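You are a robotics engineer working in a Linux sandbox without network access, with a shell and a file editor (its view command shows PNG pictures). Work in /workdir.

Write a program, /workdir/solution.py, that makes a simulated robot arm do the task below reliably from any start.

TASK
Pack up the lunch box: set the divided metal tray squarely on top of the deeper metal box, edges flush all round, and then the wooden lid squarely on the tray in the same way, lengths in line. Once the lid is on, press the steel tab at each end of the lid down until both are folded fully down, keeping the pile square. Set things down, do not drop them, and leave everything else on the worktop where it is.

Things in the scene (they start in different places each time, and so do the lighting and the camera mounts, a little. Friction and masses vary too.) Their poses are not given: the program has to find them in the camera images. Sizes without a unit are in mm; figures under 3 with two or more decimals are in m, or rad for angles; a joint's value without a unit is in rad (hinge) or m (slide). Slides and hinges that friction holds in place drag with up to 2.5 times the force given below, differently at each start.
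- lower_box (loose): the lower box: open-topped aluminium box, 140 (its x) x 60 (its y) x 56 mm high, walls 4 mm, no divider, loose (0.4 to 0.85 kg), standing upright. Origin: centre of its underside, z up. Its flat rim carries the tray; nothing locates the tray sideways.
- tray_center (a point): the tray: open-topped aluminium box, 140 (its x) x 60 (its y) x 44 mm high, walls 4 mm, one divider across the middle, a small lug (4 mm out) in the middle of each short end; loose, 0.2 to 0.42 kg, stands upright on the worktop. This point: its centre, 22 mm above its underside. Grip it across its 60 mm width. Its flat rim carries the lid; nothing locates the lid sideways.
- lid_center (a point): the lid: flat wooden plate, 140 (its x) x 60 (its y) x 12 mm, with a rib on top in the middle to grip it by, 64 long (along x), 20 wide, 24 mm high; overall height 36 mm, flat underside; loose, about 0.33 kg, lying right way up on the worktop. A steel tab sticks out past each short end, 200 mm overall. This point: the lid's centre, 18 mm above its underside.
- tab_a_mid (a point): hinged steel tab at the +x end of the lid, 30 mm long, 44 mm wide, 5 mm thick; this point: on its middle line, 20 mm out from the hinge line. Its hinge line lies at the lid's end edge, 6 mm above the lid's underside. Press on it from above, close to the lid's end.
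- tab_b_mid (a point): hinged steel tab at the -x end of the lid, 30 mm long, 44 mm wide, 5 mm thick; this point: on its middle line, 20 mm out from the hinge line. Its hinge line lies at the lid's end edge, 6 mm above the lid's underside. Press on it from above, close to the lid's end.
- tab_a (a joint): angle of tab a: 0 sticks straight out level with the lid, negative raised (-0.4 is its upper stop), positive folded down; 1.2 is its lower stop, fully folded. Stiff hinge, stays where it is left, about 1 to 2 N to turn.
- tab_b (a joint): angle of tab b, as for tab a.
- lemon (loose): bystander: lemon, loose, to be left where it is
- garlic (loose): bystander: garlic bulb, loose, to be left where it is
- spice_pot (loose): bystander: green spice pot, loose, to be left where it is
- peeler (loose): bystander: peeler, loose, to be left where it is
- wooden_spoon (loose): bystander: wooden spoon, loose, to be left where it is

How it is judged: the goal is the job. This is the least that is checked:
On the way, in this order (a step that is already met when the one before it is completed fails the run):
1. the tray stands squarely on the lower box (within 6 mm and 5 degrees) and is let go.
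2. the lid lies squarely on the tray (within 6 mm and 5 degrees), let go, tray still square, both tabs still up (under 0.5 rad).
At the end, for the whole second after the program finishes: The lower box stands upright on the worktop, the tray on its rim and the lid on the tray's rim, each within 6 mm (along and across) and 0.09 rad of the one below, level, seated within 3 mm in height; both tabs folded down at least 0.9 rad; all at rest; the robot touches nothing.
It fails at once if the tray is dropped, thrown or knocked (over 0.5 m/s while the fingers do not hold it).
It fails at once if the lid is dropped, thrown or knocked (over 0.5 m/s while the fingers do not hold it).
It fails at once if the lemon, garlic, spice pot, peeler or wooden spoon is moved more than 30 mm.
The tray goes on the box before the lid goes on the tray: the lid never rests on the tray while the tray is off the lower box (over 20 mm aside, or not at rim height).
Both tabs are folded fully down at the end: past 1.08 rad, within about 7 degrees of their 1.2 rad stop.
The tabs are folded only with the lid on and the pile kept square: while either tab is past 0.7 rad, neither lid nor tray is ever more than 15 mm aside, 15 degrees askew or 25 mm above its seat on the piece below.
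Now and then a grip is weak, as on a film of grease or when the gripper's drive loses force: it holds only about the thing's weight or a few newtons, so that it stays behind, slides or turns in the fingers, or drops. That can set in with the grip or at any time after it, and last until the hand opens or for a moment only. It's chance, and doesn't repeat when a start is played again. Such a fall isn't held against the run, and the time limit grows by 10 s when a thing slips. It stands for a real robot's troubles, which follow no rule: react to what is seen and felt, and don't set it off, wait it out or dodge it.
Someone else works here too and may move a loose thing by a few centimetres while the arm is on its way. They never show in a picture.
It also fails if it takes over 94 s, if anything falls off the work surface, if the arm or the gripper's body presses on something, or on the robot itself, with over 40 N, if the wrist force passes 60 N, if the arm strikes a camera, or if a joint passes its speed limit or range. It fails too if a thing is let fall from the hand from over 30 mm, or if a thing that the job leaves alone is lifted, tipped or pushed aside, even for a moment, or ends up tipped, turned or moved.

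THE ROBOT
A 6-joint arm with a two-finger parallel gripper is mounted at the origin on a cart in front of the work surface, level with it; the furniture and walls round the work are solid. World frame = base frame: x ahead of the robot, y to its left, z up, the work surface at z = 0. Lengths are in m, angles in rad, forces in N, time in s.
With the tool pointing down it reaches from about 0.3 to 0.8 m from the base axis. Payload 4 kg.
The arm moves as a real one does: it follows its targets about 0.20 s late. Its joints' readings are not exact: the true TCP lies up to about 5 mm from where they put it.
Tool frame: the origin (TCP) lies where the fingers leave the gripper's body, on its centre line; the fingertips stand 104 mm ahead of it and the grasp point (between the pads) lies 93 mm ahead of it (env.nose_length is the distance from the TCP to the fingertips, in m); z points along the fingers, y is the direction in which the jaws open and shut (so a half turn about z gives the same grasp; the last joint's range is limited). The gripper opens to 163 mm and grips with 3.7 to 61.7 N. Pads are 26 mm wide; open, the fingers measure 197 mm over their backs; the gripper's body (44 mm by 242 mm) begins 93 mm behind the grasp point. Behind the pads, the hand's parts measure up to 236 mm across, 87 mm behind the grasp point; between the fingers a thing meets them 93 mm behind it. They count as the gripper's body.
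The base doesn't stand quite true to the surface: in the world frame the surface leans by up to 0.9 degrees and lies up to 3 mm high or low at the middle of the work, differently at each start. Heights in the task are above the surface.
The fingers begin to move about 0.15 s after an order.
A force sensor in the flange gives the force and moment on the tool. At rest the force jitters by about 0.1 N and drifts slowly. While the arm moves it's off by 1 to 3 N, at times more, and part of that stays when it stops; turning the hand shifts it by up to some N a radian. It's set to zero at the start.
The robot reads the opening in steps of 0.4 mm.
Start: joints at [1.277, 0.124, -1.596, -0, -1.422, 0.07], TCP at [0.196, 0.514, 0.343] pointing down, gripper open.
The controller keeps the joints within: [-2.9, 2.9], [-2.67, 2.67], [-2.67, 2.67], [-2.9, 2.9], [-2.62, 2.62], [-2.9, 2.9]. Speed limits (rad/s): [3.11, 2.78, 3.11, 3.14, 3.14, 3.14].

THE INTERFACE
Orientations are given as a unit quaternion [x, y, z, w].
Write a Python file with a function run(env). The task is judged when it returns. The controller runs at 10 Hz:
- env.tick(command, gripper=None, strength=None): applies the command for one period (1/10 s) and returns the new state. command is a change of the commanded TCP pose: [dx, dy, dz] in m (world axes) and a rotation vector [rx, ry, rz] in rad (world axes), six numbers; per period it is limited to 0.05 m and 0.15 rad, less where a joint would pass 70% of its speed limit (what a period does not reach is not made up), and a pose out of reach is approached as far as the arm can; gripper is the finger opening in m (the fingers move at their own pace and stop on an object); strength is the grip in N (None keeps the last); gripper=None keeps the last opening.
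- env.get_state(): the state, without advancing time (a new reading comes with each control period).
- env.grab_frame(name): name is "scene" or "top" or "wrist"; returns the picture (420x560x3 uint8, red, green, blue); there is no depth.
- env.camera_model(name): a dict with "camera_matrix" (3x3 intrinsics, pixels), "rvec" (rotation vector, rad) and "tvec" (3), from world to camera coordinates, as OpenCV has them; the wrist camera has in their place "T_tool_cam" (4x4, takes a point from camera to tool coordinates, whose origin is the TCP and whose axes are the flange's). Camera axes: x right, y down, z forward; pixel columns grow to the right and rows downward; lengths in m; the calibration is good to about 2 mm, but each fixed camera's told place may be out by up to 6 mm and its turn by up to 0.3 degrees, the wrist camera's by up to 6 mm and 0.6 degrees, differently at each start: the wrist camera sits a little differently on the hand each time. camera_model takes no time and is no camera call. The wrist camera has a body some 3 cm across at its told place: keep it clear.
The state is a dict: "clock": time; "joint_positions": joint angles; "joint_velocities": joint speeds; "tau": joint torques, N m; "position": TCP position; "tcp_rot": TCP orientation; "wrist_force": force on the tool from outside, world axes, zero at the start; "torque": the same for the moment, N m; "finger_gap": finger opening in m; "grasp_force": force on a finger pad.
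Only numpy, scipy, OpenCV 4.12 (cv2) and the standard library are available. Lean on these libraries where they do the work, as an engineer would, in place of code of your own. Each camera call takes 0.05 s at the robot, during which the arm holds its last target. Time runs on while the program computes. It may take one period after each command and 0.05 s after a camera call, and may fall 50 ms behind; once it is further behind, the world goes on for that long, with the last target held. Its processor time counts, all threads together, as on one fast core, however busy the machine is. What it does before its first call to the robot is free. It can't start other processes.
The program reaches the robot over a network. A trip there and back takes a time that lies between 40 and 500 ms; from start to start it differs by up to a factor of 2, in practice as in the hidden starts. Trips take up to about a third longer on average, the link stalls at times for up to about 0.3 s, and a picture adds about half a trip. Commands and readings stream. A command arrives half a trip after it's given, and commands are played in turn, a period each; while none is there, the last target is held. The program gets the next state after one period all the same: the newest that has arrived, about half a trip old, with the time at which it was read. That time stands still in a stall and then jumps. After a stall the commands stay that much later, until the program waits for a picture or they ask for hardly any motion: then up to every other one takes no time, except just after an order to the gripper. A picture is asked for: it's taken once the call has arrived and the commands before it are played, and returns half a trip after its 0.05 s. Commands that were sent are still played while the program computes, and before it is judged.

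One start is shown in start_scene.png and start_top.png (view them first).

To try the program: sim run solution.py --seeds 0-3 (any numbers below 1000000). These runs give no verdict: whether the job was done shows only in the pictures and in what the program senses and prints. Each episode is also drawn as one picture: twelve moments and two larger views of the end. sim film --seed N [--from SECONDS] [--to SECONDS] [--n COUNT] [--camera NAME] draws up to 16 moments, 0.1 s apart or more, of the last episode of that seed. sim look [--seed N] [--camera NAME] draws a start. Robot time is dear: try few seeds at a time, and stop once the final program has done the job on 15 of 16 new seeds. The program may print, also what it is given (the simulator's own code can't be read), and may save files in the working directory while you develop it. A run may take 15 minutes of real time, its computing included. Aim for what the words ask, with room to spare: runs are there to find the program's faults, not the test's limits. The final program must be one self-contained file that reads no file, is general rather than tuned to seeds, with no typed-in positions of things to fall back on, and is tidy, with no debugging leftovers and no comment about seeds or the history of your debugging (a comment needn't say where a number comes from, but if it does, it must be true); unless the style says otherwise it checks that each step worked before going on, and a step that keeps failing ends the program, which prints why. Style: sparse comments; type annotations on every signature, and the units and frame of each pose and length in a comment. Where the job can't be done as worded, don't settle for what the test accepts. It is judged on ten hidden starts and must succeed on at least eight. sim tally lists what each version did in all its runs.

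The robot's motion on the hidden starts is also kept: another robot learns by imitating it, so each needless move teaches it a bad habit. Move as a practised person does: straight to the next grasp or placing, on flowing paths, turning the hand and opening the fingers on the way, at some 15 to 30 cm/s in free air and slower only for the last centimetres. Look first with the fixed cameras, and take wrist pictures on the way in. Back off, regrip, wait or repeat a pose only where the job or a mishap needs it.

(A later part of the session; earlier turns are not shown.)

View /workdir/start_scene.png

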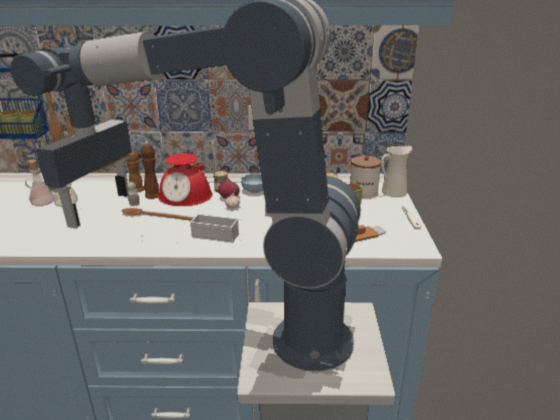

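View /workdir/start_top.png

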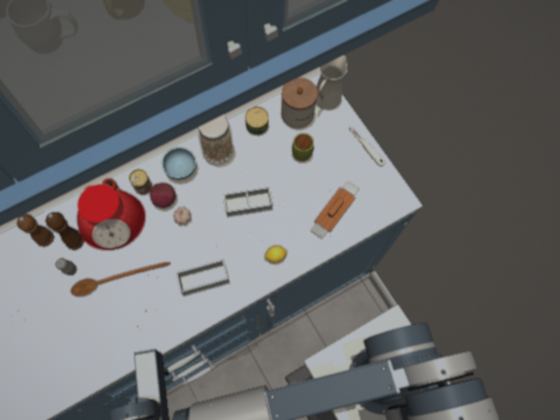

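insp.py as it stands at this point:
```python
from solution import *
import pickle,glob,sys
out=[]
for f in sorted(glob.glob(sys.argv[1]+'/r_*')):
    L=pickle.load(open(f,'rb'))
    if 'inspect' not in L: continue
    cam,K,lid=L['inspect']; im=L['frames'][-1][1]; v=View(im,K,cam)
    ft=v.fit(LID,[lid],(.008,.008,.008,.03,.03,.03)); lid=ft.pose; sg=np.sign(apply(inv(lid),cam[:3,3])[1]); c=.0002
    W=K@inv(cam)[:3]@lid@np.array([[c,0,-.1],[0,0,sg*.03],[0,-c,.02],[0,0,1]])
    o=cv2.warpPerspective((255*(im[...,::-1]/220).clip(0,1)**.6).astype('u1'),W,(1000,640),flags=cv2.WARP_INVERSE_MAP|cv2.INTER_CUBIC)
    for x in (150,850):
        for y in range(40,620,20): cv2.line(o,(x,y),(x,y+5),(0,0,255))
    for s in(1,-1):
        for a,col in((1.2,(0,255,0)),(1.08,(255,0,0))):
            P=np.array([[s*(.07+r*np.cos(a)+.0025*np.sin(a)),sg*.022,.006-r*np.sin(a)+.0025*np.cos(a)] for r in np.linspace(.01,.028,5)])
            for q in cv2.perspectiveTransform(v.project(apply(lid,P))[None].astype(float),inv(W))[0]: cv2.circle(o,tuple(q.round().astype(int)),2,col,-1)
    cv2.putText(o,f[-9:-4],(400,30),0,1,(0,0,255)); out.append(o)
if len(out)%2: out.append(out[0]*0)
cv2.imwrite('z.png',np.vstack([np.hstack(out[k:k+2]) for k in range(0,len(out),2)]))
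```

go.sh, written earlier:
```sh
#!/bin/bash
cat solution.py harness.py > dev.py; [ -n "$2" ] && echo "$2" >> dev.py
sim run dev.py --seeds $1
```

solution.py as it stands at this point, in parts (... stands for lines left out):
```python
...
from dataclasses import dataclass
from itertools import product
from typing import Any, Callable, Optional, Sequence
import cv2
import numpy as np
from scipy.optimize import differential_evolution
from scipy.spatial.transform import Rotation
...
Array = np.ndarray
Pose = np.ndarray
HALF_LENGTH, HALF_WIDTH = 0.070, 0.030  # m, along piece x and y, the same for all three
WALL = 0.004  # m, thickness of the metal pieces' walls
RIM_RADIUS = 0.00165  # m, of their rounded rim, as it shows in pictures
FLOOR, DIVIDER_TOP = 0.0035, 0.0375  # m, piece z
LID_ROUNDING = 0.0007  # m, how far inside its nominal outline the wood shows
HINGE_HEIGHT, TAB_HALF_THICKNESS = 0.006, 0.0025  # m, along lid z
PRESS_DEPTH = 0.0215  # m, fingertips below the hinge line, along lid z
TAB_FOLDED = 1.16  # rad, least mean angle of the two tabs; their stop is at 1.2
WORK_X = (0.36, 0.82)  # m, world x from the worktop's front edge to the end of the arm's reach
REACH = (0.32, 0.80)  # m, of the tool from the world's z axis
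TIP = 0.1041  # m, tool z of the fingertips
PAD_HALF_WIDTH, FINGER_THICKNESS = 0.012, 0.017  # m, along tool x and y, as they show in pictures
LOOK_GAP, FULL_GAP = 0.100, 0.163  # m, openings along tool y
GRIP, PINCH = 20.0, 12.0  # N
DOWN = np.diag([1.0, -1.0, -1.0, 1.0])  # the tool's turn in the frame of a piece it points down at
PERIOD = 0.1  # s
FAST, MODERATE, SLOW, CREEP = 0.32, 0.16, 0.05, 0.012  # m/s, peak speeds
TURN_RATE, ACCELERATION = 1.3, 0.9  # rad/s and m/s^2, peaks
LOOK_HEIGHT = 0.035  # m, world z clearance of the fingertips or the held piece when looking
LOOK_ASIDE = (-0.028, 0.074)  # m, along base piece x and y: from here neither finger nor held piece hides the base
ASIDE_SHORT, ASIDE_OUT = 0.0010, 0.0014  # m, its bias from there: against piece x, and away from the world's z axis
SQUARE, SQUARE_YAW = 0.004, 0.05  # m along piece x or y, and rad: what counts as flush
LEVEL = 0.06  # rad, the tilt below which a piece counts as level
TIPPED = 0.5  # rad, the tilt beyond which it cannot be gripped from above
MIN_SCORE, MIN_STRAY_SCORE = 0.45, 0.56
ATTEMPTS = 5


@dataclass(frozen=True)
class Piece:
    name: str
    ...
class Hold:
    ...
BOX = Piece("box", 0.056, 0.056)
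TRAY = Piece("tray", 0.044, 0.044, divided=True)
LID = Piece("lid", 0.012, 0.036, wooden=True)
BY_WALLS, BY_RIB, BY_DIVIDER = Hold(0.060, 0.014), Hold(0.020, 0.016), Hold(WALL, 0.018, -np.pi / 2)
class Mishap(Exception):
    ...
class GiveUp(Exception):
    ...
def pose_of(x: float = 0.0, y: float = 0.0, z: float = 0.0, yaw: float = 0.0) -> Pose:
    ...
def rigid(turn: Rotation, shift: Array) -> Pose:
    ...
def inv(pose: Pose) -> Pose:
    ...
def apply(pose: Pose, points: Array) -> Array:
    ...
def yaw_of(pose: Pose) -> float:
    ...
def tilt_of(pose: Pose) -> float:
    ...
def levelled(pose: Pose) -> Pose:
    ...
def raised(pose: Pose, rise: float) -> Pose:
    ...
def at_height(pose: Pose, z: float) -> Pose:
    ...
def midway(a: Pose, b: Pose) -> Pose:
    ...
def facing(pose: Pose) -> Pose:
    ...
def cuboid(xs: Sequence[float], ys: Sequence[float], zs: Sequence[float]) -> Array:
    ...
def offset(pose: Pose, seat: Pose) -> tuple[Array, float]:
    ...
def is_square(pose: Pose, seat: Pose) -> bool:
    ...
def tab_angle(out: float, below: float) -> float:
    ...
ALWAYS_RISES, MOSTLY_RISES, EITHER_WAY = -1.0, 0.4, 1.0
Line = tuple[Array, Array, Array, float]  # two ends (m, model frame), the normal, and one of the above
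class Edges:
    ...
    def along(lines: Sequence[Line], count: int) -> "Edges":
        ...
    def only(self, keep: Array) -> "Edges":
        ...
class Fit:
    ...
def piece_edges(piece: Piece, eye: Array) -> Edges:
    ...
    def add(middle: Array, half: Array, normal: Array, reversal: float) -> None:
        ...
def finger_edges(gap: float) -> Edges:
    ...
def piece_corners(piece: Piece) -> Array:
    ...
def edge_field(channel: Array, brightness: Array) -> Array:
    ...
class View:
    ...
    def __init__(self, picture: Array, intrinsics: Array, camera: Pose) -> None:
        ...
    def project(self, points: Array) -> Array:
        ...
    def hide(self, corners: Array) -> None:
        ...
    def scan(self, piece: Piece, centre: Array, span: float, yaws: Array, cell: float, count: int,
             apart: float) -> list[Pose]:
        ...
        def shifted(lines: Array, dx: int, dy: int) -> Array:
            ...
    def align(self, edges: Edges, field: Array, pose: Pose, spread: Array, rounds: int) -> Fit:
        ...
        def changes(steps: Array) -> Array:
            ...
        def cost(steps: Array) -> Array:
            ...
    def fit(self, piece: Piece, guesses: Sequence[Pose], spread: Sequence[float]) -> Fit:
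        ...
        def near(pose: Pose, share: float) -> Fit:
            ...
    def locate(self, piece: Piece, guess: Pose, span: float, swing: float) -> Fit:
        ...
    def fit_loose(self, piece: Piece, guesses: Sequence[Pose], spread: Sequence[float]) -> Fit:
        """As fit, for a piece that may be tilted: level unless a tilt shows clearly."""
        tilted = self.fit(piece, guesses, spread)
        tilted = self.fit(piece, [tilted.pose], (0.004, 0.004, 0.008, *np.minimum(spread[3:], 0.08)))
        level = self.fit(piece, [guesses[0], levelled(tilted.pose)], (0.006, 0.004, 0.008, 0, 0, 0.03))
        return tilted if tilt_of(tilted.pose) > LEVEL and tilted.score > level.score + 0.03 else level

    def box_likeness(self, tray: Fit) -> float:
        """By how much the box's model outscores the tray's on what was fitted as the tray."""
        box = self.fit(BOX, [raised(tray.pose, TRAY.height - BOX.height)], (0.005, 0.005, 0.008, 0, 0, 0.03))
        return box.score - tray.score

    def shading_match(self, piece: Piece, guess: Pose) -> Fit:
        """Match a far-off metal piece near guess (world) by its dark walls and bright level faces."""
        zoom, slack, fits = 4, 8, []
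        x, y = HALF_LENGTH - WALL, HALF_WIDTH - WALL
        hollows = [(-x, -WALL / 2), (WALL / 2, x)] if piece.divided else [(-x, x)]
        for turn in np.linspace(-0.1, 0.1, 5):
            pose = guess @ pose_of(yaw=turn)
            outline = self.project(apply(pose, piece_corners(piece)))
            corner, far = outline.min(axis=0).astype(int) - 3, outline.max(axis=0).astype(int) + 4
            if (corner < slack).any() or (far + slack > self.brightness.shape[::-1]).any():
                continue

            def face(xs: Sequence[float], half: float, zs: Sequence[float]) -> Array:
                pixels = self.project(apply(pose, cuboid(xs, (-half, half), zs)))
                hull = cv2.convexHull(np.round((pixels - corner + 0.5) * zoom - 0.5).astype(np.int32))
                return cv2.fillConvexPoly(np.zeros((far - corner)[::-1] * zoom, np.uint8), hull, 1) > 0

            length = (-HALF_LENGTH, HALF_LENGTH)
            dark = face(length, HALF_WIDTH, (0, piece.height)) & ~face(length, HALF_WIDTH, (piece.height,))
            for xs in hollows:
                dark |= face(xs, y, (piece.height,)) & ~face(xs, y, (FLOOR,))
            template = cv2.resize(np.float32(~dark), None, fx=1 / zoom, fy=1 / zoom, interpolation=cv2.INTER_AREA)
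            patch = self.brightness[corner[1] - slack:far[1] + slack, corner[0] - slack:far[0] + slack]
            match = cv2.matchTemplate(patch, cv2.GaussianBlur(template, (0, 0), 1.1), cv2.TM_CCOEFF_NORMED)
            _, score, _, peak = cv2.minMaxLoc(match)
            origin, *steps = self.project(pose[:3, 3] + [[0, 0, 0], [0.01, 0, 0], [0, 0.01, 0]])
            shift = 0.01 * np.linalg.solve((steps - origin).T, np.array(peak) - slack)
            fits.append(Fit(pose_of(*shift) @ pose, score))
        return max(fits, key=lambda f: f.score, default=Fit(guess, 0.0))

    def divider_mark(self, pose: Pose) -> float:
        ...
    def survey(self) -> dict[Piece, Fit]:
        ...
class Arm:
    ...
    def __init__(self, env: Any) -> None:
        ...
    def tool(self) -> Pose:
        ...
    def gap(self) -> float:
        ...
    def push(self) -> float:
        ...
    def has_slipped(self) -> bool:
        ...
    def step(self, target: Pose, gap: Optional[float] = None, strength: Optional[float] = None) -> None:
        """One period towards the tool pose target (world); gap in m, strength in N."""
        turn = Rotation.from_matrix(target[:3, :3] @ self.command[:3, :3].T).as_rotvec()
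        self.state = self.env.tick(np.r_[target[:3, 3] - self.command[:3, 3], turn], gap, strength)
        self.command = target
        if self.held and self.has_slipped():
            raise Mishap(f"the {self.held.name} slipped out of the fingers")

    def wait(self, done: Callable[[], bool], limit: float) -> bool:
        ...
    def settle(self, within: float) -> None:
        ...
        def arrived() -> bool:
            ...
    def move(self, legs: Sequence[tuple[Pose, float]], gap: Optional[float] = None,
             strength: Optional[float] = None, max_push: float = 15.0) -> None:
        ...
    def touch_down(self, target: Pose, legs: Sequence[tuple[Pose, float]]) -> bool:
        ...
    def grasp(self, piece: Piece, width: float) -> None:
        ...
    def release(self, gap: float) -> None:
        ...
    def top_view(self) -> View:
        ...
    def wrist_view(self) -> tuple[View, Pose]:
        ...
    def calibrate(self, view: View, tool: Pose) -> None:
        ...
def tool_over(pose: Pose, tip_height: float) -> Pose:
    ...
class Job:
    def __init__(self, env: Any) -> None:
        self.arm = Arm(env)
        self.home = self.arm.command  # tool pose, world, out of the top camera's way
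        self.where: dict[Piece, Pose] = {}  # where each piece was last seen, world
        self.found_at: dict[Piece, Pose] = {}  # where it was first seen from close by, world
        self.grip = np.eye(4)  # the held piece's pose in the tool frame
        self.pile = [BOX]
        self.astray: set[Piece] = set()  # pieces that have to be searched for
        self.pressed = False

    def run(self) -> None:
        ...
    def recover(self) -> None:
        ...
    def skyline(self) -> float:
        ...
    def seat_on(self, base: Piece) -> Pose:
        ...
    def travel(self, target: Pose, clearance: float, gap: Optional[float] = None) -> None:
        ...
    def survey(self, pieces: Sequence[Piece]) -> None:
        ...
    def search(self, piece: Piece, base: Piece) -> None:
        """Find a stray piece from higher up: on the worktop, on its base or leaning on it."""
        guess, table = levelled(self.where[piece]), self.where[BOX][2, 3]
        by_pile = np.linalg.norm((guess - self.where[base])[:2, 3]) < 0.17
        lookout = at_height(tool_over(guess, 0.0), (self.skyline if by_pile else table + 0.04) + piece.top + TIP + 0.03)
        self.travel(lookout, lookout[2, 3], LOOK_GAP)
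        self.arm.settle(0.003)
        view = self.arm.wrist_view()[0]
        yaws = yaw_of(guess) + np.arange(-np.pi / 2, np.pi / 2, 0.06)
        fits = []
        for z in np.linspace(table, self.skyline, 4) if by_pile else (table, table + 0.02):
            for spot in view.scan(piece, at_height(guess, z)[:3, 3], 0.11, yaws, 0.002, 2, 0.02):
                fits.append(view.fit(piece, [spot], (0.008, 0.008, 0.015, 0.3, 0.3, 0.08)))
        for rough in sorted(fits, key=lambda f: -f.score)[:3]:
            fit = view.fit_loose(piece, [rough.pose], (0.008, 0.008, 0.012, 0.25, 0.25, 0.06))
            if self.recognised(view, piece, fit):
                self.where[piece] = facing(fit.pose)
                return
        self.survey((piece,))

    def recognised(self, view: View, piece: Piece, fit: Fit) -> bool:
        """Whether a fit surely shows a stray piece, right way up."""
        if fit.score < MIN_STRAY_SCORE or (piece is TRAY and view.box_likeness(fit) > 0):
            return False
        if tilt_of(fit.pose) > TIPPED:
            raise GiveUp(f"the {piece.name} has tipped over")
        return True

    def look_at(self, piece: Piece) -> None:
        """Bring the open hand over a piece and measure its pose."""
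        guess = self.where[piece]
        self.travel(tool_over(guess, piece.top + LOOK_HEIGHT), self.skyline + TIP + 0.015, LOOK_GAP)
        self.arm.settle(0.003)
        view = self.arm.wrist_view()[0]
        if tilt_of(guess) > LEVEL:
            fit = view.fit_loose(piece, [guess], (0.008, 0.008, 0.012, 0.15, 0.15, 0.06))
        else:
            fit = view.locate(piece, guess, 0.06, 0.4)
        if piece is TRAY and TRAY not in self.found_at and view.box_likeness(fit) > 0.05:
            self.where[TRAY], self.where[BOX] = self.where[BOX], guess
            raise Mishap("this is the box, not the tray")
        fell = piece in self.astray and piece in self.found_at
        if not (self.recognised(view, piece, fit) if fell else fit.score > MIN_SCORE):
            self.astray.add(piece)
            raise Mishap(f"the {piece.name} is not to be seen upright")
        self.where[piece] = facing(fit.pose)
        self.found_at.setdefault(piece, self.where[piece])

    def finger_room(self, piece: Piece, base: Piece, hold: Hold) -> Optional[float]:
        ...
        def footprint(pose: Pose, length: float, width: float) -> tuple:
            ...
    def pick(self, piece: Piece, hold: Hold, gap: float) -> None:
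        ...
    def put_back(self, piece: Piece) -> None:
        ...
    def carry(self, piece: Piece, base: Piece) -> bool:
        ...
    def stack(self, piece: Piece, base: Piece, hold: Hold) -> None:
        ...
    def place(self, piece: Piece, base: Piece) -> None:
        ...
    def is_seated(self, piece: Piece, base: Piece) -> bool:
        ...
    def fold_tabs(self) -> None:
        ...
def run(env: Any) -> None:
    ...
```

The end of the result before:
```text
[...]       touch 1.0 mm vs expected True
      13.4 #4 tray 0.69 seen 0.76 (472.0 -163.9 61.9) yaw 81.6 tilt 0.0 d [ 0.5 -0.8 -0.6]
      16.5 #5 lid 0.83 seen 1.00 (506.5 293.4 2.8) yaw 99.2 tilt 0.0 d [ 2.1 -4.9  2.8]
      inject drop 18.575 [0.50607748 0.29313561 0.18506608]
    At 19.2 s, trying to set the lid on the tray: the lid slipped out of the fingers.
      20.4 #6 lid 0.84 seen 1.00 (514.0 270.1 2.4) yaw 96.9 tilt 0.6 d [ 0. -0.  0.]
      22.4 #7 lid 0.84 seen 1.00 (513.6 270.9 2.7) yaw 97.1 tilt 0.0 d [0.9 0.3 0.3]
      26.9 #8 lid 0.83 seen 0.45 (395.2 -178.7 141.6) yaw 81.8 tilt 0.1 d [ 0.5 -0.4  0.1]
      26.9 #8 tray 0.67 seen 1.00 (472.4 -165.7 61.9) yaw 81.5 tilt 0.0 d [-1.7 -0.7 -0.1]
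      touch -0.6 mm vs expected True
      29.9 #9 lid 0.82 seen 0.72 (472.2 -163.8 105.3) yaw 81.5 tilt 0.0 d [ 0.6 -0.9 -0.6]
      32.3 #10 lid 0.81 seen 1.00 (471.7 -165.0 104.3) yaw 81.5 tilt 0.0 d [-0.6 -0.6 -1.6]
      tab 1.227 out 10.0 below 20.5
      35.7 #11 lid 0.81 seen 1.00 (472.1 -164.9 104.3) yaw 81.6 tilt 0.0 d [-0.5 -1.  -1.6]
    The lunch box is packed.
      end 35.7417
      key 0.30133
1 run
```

```bash
cd /workdir; python3 - <<'E'
s=open('solution.py').read()
def rep(a,b,n=1):
    global s
    assert s.count(a)>=1,a
    s=s.replace(a,b)
a=s.index("    def box_likeness");b=s.index("    def shading_match")
s=s[:a]+'''    def divider_score(self, pose: Pose) -> float:
        """How well the divider's edges show in a metal piece fitted as the tray at pose (world)."""
        edges = piece_edges(TRAY, apply(inv(pose), self.camera[:3, 3]))
        divider = edges.only((np.abs(edges.points[:, 0]) < WALL) & (np.abs(edges.tangents[:, 1]) > 0.5))
        return self.align(divider, self.light_edges, pose, np.array([0.002, 0, 0, 0, 0, 0]), 3).score

'''+s[b:]
rep("view.box_likeness(fit) > 0)","view.divider_score(fit.pose) < MIN_DIVIDER_SCORE)")
rep("view.box_likeness(fit) > 0.05","view.divider_score(fit.pose) < MIN_DIVIDER_SCORE")
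rep("MIN_SCORE, MIN_STRAY_SCORE = 0.45, 0.56","MIN_SCORE, MIN_STRAY_SCORE, MIN_DIVIDER_SCORE = 0.45, 0.56, 0.3")
open('solution.py','w').write(s)
s=open('harness.py').read()
rep("box_likeness","divider_score")
open('harness.py','w').write(s)
E
cat > t6.py <<'E'
from solution import *
import pickle,glob
R={'tray':[],'box':[]}
for f in sorted(glob.glob('*/r_*')):
    L=pickle.load(open(f,'rb'))
    for i,n,pose,sc,cam,K in L['fits']:
        if not i or n=='lid': continue
        if n=='tray' and (sc<.58 or i!=1): continue
        s=L['frames'][i][2]; T=rigid(Rotation.from_quat(s['tcp_rot']),s['position']);g=s['finger_gap']
        v=View(L['frames'][i][1],K,cam)
        for sd in(1,-1): v.hide(apply(T,cuboid((-.014,.015),(sd*(g/2-.001),sd*(g/2+.019)),(0,TIP+.001))))
        if n=='box': pose=v.locate(TRAY,pose,.02,.1).pose
        R[n].append(round(v.divider_score(pose),2))
for k in R: print(k,sorted(R[k]))
E
OMP_NUM_THREADS=1 python3 t6.py
```

```text
tray [0.37, 0.58, 0.61, 0.62, 0.65, 0.65, 0.66, 0.67, 0.67, 0.71, 0.71, 0.73, 0.77, 0.77, 0.77, 0.82, 0.84, 0.84, 0.85, 0.85, 0.86, 0.86, 0.88, 0.88, 0.89]
box [0.02, 0.04, 0.04, 0.04, 0.04, 0.04, 0.04, 0.04, 0.04, 0.04, 0.04, 0.04, 0.04, 0.05, 0.05, 0.05, 0.06, 0.06, 0.07, 0.07, 0.07, 0.09, 0.09, 0.12, 0.16, 0.44]
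```

```bash
cd /workdir; python3 - <<'E'
s=open('solution.py').read()
def rep(a,b,n=1):
    global s
    assert s.count(a)>=1,a
    s=s.replace(a,b)
rep("0.45, 0.56, 0.3\n","0.45, 0.56, 0.25\n")
rep('''                return
        self.survey((piece,))
''','''                return
        if piece in self.lost_before:
            raise GiveUp(f"no camera shows the {piece.name} upright; it may have tipped over")
        self.lost_before.add(piece)
        self.survey((piece,))
''')
rep("        self.pressed = False\n","        self.lost_before: set[Piece] = set()  # pieces that a search has failed to find\n        self.pressed = False\n")
rep("        if self.held and self.has_slipped():","        if self.has_slipped():")
open('solution.py','w').write(s)
E
sed -n '/- motion/,$p' solution.py; mkdir -p old5; mv data/r_* old5/; ./go.sh 100-107 INSPECT=True > out.txt 2>&1; grep -E "^seed.*(ran|stopped)|peaks|At |Stopped|packed|touch|tab |Trace|key" out.txt; python3 insp.py data
```

View /workdir/z.png

```text
# ---------------------------------------------------------------- motion

class Arm:
    """Smooth moves, gripper orders and pictures."""

    def __init__(self, env: Any) -> None:
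        self.env = env
        self.state = env.get_state()
        self.command = self.tool  # the commanded tool pose, world
        self.held: Optional[Piece] = None
        self.held_width = 0.0  # m, along tool y
        model = env.camera_model("wrist")
        self.intrinsics = model["camera_matrix"]
        self.mount = model["T_tool_cam"]  # the wrist camera's pose in the tool frame
        self.calibrated = False

    @property
    def tool(self) -> Pose:
        return rigid(Rotation.from_quat(self.state["tcp_rot"]), self.state["position"])

    @property
    def gap(self) -> float:
        return float(self.state["finger_gap"])

    @property
    def push(self) -> float:
        """Force on the tool along world z (N)."""
        return float(self.state["wrist_force"][2])

    def has_slipped(self) -> bool:
        return self.held is not None and self.gap < max(self.held_width - 0.005, self.held_width / 2)

    def step(self, target: Pose, gap: Optional[float] = None, strength: Optional[float] = None) -> None:
        """One period towards the tool pose target (world); gap in m, strength in N."""
        turn = Rotation.from_matrix(target[:3, :3] @ self.command[:3, :3].T).as_rotvec()
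        self.state = self.env.tick(np.r_[target[:3, 3] - self.command[:3, 3], turn], gap, strength)
        self.command = target
        if self.has_slipped():
            raise Mishap(f"the {self.held.name} slipped out of the fingers")

    def wait(self, done: Callable[[], bool], limit: float) -> bool:
        """Hold the pose until done, for at most limit (s)."""
        for _ in range(round(limit / PERIOD)):
            if done():
                return True
            self.step(self.command)
        return done()

    def settle(self, within: float) -> None:
        """Wait until the tool is within this distance (m) of its target."""
        def arrived() -> bool:
            error = inv(self.command) @ self.tool
            return np.linalg.norm(error[:3, 3]) < within and abs(yaw_of(error)) < 10 * within

        self.wait(arrived, 1.0)

    def move(self, legs: Sequence[tuple[Pose, float]], gap: Optional[float] = None,
             strength: Optional[float] = None, max_push: float = 15.0) -> None:
        """Flow through tool poses (world), each with its peak speed (m/s); the legs overlap to round the corners.

        Backs off if the tool is pushed up by more than max_push (N).
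        """
        origin = previous = self.command
        plan, end, last = [], 0.0, 0.0
        for pose, speed in legs:
            shift = pose[:3, 3] - previous[:3, 3]
            turn = Rotation.from_matrix(pose[:3, :3] @ previous[:3, :3].T).as_rotvec()
            length = np.linalg.norm(shift)
            duration = max(1.5 * length / speed, np.sqrt(6 * length / ACCELERATION),
                           1.5 * np.linalg.norm(turn) / TURN_RATE, PERIOD)
            start = end - 0.55 * min(last, duration)
            plan.append((start, duration, shift, turn))
            previous, end, last = pose, start + duration, duration
        idle = self.push
        for time in np.linspace(0, end, int(np.ceil(end / PERIOD)) + 1)[1:]:
            position, rotation = origin[:3, 3], Rotation.from_matrix(origin[:3, :3])
            for start, duration, shift, turn in plan:
                u = np.clip((time - start) / duration, 0, 1)
                share = u * u * (3 - 2 * u)
                position, rotation = position + share * shift, Rotation.from_rotvec(share * turn) * rotation
            self.step(rigid(rotation, position), gap, strength)
            gap = strength = None
            if self.push - idle > max_push:
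                self.step(at_height(self.command, max(self.tool[2, 3], self.command[2, 3]) + 0.008))
                raise Mishap("the hand met something on its way")

    def touch_down(self, target: Pose, legs: Sequence[tuple[Pose, float]]) -> bool:
        """Follow the legs, then lower the held piece; whether it was felt to land near the tool pose target (world)."""
        loads = [self.push]
        self.move([*legs, (raised(target, 0.004), MODERATE)])
        while self.tool[2, 3] > target[2, 3] - 0.011 and len(loads) < 40:
            # The command leads the arm by little, which bounds the contact force whatever the link's delay.
            z = np.clip(self.tool[2, 3] - 0.0035, self.command[2, 3] - CREEP * PERIOD, self.command[2, 3])
            self.step(at_height(self.command, z))
            if self.push - np.median(loads) > 3.5:
                self.step(at_height(self.command, self.tool[2, 3]))
                if self.push - np.median(loads) > 3.0:
                    return True
            loads.append(self.push)
        return False

    def grasp(self, piece: Piece, width: float) -> None:
        """Close on a part of the piece that is width (m) across, once more if the grip feels weak."""
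        for _ in range(2):
            self.step(self.command, 0.0, GRIP)
            firm = self.wait(lambda: self.state["grasp_force"] > 0.6 * GRIP and self.gap < width + 0.002, 1.2)
            if abs(self.gap - width) > 0.003:
                raise Mishap(f"the fingers closed to {1000 * self.gap:.0f} mm on the {piece.name}")
            if firm:
                self.held, self.held_width = piece, width
                return
            self.release(width + 0.02)
        raise Mishap(f"the grip on the {piece.name} stays weak")

    def release(self, gap: float) -> None:
        """Open towards gap (m), until the fingers are clear of what they held."""
        self.held = None
        clear = min(self.gap + 0.012, gap - 0.002)
        self.step(self.command, gap)
        if not self.wait(lambda: self.gap > clear, 2.0):
            raise GiveUp("the fingers do not open")

    def top_view(self) -> View:
        model = self.env.camera_model("top")
        camera = inv(rigid(Rotation.from_rotvec(model["rvec"]), model["tvec"]))
        return View(self.env.grab_frame("top"), model["camera_matrix"], camera)

    def wrist_view(self) -> tuple[View, Pose]:
        """A wrist picture with the hand masked out, and the tool pose (world) it was taken at."""
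        before = self.tool
        picture = self.env.grab_frame("wrist")
        self.state = self.env.get_state()
        tool = midway(before, self.tool)
        view = View(picture, self.intrinsics, tool @ self.mount)
        if not self.calibrated and abs(self.gap - LOOK_GAP) < 0.002:
            self.calibrate(view, tool)
        for side in (1, -1):
            ys = side * (self.gap / 2 - 0.001), side * (self.gap / 2 + FINGER_THICKNESS + 0.002)
            view.hide(apply(tool, cuboid((-0.014, 0.015), ys, (0.0, TIP + 0.001))))
        view.hide(apply(tool, cuboid((-0.02, 0.015), (-0.12, 0.12), (0.0, 0.014))))
        return view, tool

    def calibrate(self, view: View, tool: Pose) -> None:
        """Correct the wrist camera's mount by where the fingertips show; tool is the tool pose (world)."""
        edges, spread = finger_edges(self.gap), np.array([0.011, 0.010, 0.010, 0, 0, 0.02])
        rough = view.align(edges, view.light_edges, tool, spread, 40)
        fit = view.align(edges, view.light_edges, rough.pose, 0.3 * spread, 25)
        if fit.score > 0.65:
            self.mount = inv(fit.pose) @ tool @ self.mount
            view.camera, self.calibrated = tool @ self.mount, True


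# ---------------------------------------------------------------- the job

def tool_over(pose: Pose, tip_height: float) -> Pose:
    """Tool pose (world) pointing down at a piece at pose (world), the fingertips at tip_height (m, piece z).

    It follows the piece's pitch but keeps the jaws' axis level.
    """
    unrolled = rigid(Rotation.from_euler("yz", [-np.arcsin(pose[2, 0]), yaw_of(pose)]), pose[:3, 3])
    return unrolled @ pose_of(z=tip_height + TIP) @ DOWN


class Job:
    def __init__(self, env: Any) -> None:
        self.arm = Arm(env)
        self.home = self.arm.command  # tool pose, world, out of the top camera's way
        self.where: dict[Piece, Pose] = {}  # where each piece was last seen, world
        self.found_at: dict[Piece, Pose] = {}  # where it was first seen from close by, world
        self.grip = np.eye(4)  # the held piece's pose in the tool frame
        self.pile = [BOX]
        self.astray: set[Piece] = set()  # pieces that have to be searched for
        self.lost_before: set[Piece] = set()  # pieces that a search has failed to find
        self.pressed = False

    def run(self) -> None:
        steps: list[tuple[str, Callable[[], None]]] = [
            ("find the pieces", lambda: self.survey((BOX, TRAY, LID))),
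            ("set the tray on the box", lambda: self.stack(TRAY, BOX, BY_WALLS)),
            ("set the lid on the tray", lambda: self.stack(LID, TRAY, BY_RIB)),
            ("fold the tabs", self.fold_tabs)]
        failures = [0] * len(steps)
        while True:
            index = len(self.pile) if self.where else 0
            what, action = steps[index]
            try:
                action()
                if action == self.fold_tabs:
                    return
            except Mishap as mishap:
                print(f"At {self.arm.state['clock']:.1f} s, trying to {what}: {mishap}.")
                self.recover()
                failures[index] += 1
                if failures[index] == ATTEMPTS:
                    raise GiveUp(f"could not {what} in {ATTEMPTS} tries; at the last, {mishap}") from mishap

    def recover(self) -> None:
        """Note where a piece was lost, and let go of anything that is not properly held."""
        arm, piece = self.arm, self.arm.held
        if piece and arm.has_slipped():
            lost = arm.tool @ self.grip
            if np.linalg.norm((lost - self.where[piece])[:2, 3]) > 0.02:
                self.where[piece] = at_height(levelled(lost), self.where[BOX][2, 3])
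                self.astray.add(piece)
            arm.held = None
        if arm.held and arm.held_width == BY_DIVIDER.width:
            raise GiveUp("the tray cannot be taken away from the box")
        if not arm.held and arm.state["grasp_force"] > 1.0:
            arm.release(min(arm.gap + 0.02, FULL_GAP))

    @property
    def skyline(self) -> float:
        """World z (m) of the top of the pile so far."""
        return self.where[self.pile[-1]][2, 3] + self.pile[-1].top

    def seat_on(self, base: Piece) -> Pose:
        return raised(self.where[base], base.height)

    def travel(self, target: Pose, clearance: float, gap: Optional[float] = None) -> None:
        """Arc to the tool pose target (world), with the tool above clearance (m, world z) on the way."""
        if not REACH[0] < np.linalg.norm(target[:2, 3]) < REACH[1]:
            raise GiveUp("a piece lies out of the arm's reach")
        here, level = self.arm.command, max(clearance, target[2, 3])
        corners = [pose for pose in (here, target) if pose[2, 3] < clearance - 0.003]
        if np.linalg.norm((target - here)[:2, 3]) < 0.02 and abs(yaw_of(inv(here) @ target)) < 0.15:
            corners = []
        self.arm.move([*((at_height(pose, level), FAST) for pose in corners), (target, FAST)], gap)

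    def survey(self, pieces: Sequence[Piece]) -> None:
        """Find pieces with the top camera."""
        if not np.allclose(self.arm.command, self.home):
            self.travel(self.home, self.skyline + TIP + 0.06)
            self.arm.settle(0.02)
        fits = self.arm.top_view().survey()
        for piece in pieces:
            if fits[piece].score < 0.35:
                raise Mishap(f"the top camera does not show the {piece.name}")
        self.where.update({piece: facing(fits[piece].pose) for piece in pieces})

    def search(self, piece: Piece, base: Piece) -> None:
        """Find a stray piece from higher up: on the worktop, on its base or leaning on it."""
        guess, table = levelled(self.where[piece]), self.where[BOX][2, 3]
        by_pile = np.linalg.norm((guess - self.where[base])[:2, 3]) < 0.17
        lookout = at_height(tool_over(guess, 0.0), (self.skyline if by_pile else table + 0.04) + piece.top + TIP + 0.03)
        self.travel(lookout, lookout[2, 3], LOOK_GAP)
        self.arm.settle(0.003)
        view = self.arm.wrist_view()[0]
        yaws = yaw_of(guess) + np.arange(-np.pi / 2, np.pi / 2, 0.06)
        fits = []
        for z in np.linspace(table, self.skyline, 4) if by_pile else (table, table + 0.02):
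            for spot in view.scan(piece, at_height(guess, z)[:3, 3], 0.11, yaws, 0.002, 2, 0.02):
                fits.append(view.fit(piece, [spot], (0.008, 0.008, 0.015, 0.3, 0.3, 0.08)))
        for rough in sorted(fits, key=lambda f: -f.score)[:3]:
            fit = view.fit_loose(piece, [rough.pose], (0.008, 0.008, 0.012, 0.25, 0.25, 0.06))
            if self.recognised(view, piece, fit):
                self.where[piece] = facing(fit.pose)
                return
        if piece in self.lost_before:
            raise GiveUp(f"no camera shows the {piece.name} upright; it may have tipped over")
        self.lost_before.add(piece)
        self.survey((piece,))

    def recognised(self, view: View, piece: Piece, fit: Fit) -> bool:
        """Whether a fit surely shows a stray piece, right way up."""
        if fit.score < MIN_STRAY_SCORE or (piece is TRAY and view.divider_score(fit.pose) < MIN_DIVIDER_SCORE):
            return False
        if tilt_of(fit.pose) > TIPPED:
            raise GiveUp(f"the {piece.name} has tipped over")
        return True

    def look_at(self, piece: Piece) -> None:
        """Bring the open hand over a piece and measure its pose."""
        guess = self.where[piece]
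        self.travel(tool_over(guess, piece.top + LOOK_HEIGHT), self.skyline + TIP + 0.015, LOOK_GAP)
        self.arm.settle(0.003)
        view = self.arm.wrist_view()[0]
        if tilt_of(guess) > LEVEL:
            fit = view.fit_loose(piece, [guess], (0.008, 0.008, 0.012, 0.15, 0.15, 0.06))
        else:
            fit = view.locate(piece, guess, 0.06, 0.4)
        if piece is TRAY and TRAY not in self.found_at and view.divider_score(fit.pose) < MIN_DIVIDER_SCORE:
            self.where[TRAY], self.where[BOX] = self.where[BOX], guess
            raise Mishap("this is the box, not the tray")
        fell = piece in self.astray and piece in self.found_at
        if not (self.recognised(view, piece, fit) if fell else fit.score > MIN_SCORE):
            self.astray.add(piece)
            raise Mishap(f"the {piece.name} is not to be seen upright")
        self.where[piece] = facing(fit.pose)
        self.found_at.setdefault(piece, self.where[piece])

    def finger_room(self, piece: Piece, base: Piece, hold: Hold) -> Optional[float]:
        """The widest handy opening (m) at which the fingers come down clear of the base, if there is one."""
        def footprint(pose: Pose, length: float, width: float) -> tuple:
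            return tuple(1000 * pose[:2, 3]), (1000 * length, 1000 * width), np.degrees(yaw_of(pose))

        pose, obstacle = self.where[piece], footprint(self.where[base], 2 * HALF_LENGTH + 0.008, 2 * HALF_WIDTH)
        for gap in (hold.width + 0.034, hold.width + 0.012):
            fingers = footprint(pose, 2 * PAD_HALF_WIDTH + 0.008, gap + 2 * FINGER_THICKNESS + 0.004)
            if (pose[2, 3] + hold.tip_height > self.skyline
                    or cv2.rotatedRectangleIntersection(fingers, obstacle)[0] == cv2.INTERSECT_NONE):
                return gap
        return None

    def pick(self, piece: Piece, hold: Hold, gap: float) -> None:
        """Come down on a piece with the fingers open to gap (m), and grip it."""
        arm, turn = self.arm, pose_of(yaw=hold.turn)
        grasp = tool_over(self.where[piece] @ turn, hold.tip_height)
        above = tool_over(self.where[piece] @ turn, piece.top + 0.018)
        legs = [(grasp, MODERATE)]
        self.astray.add(piece)
        if gap < hold.width + 0.03:
            arm.move([(above, MODERATE)], gap)
            arm.settle(0.002)
        elif np.linalg.norm(apply(inv(grasp), arm.command[:3, 3])[:2]) > 0.010:
            legs.insert(0, (above, MODERATE))
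        arm.move(legs, gap)
        arm.settle(0.012)
        arm.grasp(piece, hold.width)
        along, _, depth = apply(inv(arm.tool), self.where[piece][:3, 3])
        self.grip = pose_of(along, 0.0, depth) @ inv(turn @ DOWN)
        self.astray.discard(piece)

    def put_back(self, piece: Piece) -> None:
        """Set the held piece down where it was first found."""
        arm, target = self.arm, self.found_at[piece] @ inv(self.grip)
        self.travel(raised(target, 0.035), self.skyline + LOOK_HEIGHT + self.grip[2, 3])
        if not arm.touch_down(target, []):
            raise GiveUp(f"the {piece.name} cannot be put back on the worktop")
        arm.release(arm.held_width + 0.024)
        self.where[piece] = self.found_at[piece]

    def carry(self, piece: Piece, base: Piece) -> bool:
        """Bring the held piece beside its base and measure both in one picture; whether the base showed clearly."""
        arm, guess = self.arm, self.where[base]
        for _ in range(2):
            beside = raised(guess, base.height) @ pose_of(*LOOK_ASIDE, LOOK_HEIGHT) @ inv(self.grip)
            self.travel(beside, beside[2, 3])
            arm.settle(0.0025)
            view, tool = arm.wrist_view()
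            held = view.fit_loose(piece, [tool @ self.grip], (0.025, 0.005, 0.025, 0, 0.4, 0.01))
            if held.score < 0.35:
                self.put_back(piece)
                raise Mishap(f"the {piece.name} has shifted too far in the fingers")
            slip = inv(tool @ self.grip) @ held.pose
            if abs(slip[0, 3]) > 0.0028 or abs(slip[2, 3]) > 0.006 or tilt_of(slip) > LEVEL:
                self.grip = self.grip @ slip
            view.hide(apply(held.pose, piece_corners(piece)))
            fit = view.locate(base, guess, 0.06, 0.4)
            if fit.score > MIN_SCORE and fit.seen > 0.62:
                outward = fit.pose[:2, 3] / np.linalg.norm(fit.pose[:2, 3])
                self.where[base] = pose_of(*-ASIDE_OUT * outward) @ fit.pose @ pose_of(ASIDE_SHORT)
                self.found_at.setdefault(base, self.where[base])
                return True
            guess = fit.pose if fit.score > MIN_SCORE else guess @ pose_of(y=0.03)
        return False

    def stack(self, piece: Piece, base: Piece, hold: Hold) -> None:
        if not self.arm.held:
            if piece in self.astray:
                self.search(piece, base)
            self.look_at(piece)
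            if base in self.found_at and is_square(self.where[piece], self.seat_on(base)):
                self.astray.discard(piece)
                self.pile.append(piece)
                return
            gap = self.finger_room(piece, base, hold)
            if gap is None and piece is TRAY:
                self.pick(TRAY, BY_DIVIDER, BY_DIVIDER.width + 0.024)
                self.put_back(TRAY)
                raise Mishap("the tray had to be taken away from the box, to make room for the fingers")
            self.pick(piece, hold, gap or hold.width + 0.008)
        base_shows = self.carry(piece, base)
        if base is TRAY and not (base_shows and is_square(self.where[TRAY], self.seat_on(BOX))):
            self.put_back(LID)
            self.astray.add(self.pile.pop())
            raise Mishap("the tray has shifted since it was set on the box")
        if not base_shows:
            self.put_back(piece)
            self.survey((base,))
            raise Mishap(f"the {base.name} is not where it was last seen")
        self.place(piece, base)

    def place(self, piece: Piece, base: Piece) -> None:
        arm, target = self.arm, self.seat_on(base) @ inv(self.grip)
        if not arm.touch_down(target, [(raised(target, 0.022), MODERATE)]) and not self.is_seated(piece, base):
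            raise Mishap(f"the {piece.name} did not land on the {base.name}")
        arm.release(FULL_GAP if piece is LID else LOOK_GAP)
        if not self.is_seated(piece, base):
            self.astray.add(piece)
            raise Mishap(f"the {piece.name} is not square on the {base.name}")
        self.pile.append(piece)

    def is_seated(self, piece: Piece, base: Piece) -> bool:
        """Measure a piece that should lie on its base, and tell whether it does so squarely."""
        fit = self.arm.wrist_view()[0].fit(piece, [self.seat_on(base)], (0.008, 0.008, 0.012, 0, 0, 0.08))
        self.where[piece] = fit.pose
        return fit.score > MIN_SCORE and is_square(fit.pose, self.seat_on(base))

    def fold_tabs(self) -> None:
        """Straddle the lid lengthwise and press both tabs at once, so that their sideways pushes cancel."""
        arm, across = self.arm, pose_of(yaw=-np.pi / 2)
        above = tool_over(self.where[LID] @ across, LID.top + 0.008)
        arm.move([(at_height(arm.command, above[2, 3]), MODERATE), (above, MODERATE)], FULL_GAP)
        arm.settle(0.003)
        if not self.is_seated(LID, TRAY):
            if self.pressed:
                raise GiveUp("the lid shifted while its tabs were pressed")
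            self.astray.add(self.pile.pop())
            raise Mishap("the lid has shifted since it was set on the tray")
        lid, self.pressed = self.where[LID] @ across, True
        arm.move([(tool_over(lid, 0.018), MODERATE), (tool_over(lid, HINGE_HEIGHT - PRESS_DEPTH), SLOW)], max_push=32.0)
        arm.settle(0.003)
        # A light pinch meets both stops; the opening at which it stalls gives the tabs' angle.
        arm.step(arm.command, 2 * HALF_LENGTH, PINCH)
        arm.wait(lambda: arm.state["grasp_force"] > 0.9 * PINCH, 0.8)
        angle = tab_angle(arm.gap / 2 - HALF_LENGTH, lid[2, 3] + HINGE_HEIGHT + TIP - arm.tool[2, 3])
        arm.step(arm.command, FULL_GAP)
        arm.wait(lambda: arm.state["grasp_force"] < 0.5 * PINCH, 0.8)
        arm.move([(raised(arm.command, 0.012), SLOW / 2), (tool_over(lid, LID.top + 0.02), MODERATE)])
        arm.settle(0.005)
        if angle < TAB_FOLDED:
            raise Mishap(f"the tabs are down by only {angle:.2f} rad")
        if not self.is_seated(LID, TRAY):
            raise GiveUp("the lid shifted while its tabs were pressed")


def run(env: Any) -> None:
    try:
        Job(env).run()
    except GiveUp as reason:
        print(f"Stopped: {reason}.")
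    else:
        print("The lunch box is packed.")
seed 100: ran (30.94 s, 0.92 s of it while the program computed)
  peaks (forces smoothed over 0.04 s; joint_speed as a share of its limit): {'wrist_N': 16.78, 'joint_speed': 0.43}
      touch -1.1 mm vs expected True
      touch -3.1 mm vs expected True
      tab 1.225 out 9.8 below 19.7
    The lunch box is packed.
      key 0.29909
seed 101: ran (31.67 s, 0.93 s of it while the program computed)
  peaks (forces smoothed over 0.04 s; joint_speed as a share of its limit): {'wrist_N': 14.06, 'joint_speed': 0.4}
      touch 1.9 mm vs expected True
      touch -0.9 mm vs expected True
      tab 1.220 out 10.2 below 20.5
    The lunch box is packed.
      key 0.30901
seed 102: ran (29.63 s, 0.96 s of it while the program computed)
  peaks (forces smoothed over 0.04 s; joint_speed as a share of its limit): {'wrist_N': 9.83, 'joint_speed': 0.69}; upsets: ['tray was moved 26 mm at 3.0 s']
      touch -1.5 mm vs expected True
      touch -2.3 mm vs expected True
      tab 1.227 out 10.2 below 21.0
    The lunch box is packed.
      key 0.33634
seed 103: ran (29.17 s, 0.84 s of it while the program computed)
  peaks (forces smoothed over 0.04 s; joint_speed as a share of its limit): {'wrist_N': 20.26, 'joint_speed': 0.4}; upsets: ['tray was moved 18 mm at 1.4 s']
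      touch 1.1 mm vs expected True
      touch 1.7 mm vs expected True
      tab 1.226 out 10.0 below 20.4
    The lunch box is packed.
      key 0.31087
seed 104: ran (31.47 s, 0.82 s of it while the program computed)
  peaks (forces smoothed over 0.04 s; joint_speed as a share of its limit): {'wrist_N': 13.59, 'joint_speed': 0.39}
      touch -0.9 mm vs expected True
      touch -2.1 mm vs expected True
      tab 1.231 out 9.8 below 20.2
    The lunch box is packed.
      key 0.29501
seed 105: ran (28.37 s, 0.89 s of it while the program computed)
  peaks (forces smoothed over 0.04 s; joint_speed as a share of its limit): {'wrist_N': 13.32, 'joint_speed': 0.68}; upsets: ['tray was moved 29 mm at 1.6 s']
      touch 1.8 mm vs expected True
      touch -0.8 mm vs expected True
      tab 1.225 out 10.0 below 20.3
    The lunch box is packed.
      key 0.34960
seed 106: ran (30.27 s, 0.81 s of it while the program computed)
  peaks (forces smoothed over 0.04 s; joint_speed as a share of its limit): {'wrist_N': 19.04, 'joint_speed': 0.39}
      touch -0.8 mm vs expected True
      touch -2.6 mm vs expected True
      tab 1.226 out 10.2 below 20.9
    The lunch box is packed.
      key 0.27746
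seed 107: ran (30.89 s, 0.82 s of it while the program computed)
  peaks (forces smoothed over 0.04 s; joint_speed as a share of its limit): {'wrist_N': 17.56, 'joint_speed': 0.39}
      touch 0.7 mm vs expected True
      touch -0.5 mm vs expected True
      tab 1.218 out 10.0 below 19.9
    The lunch box is packed.
      key 0.29849
```

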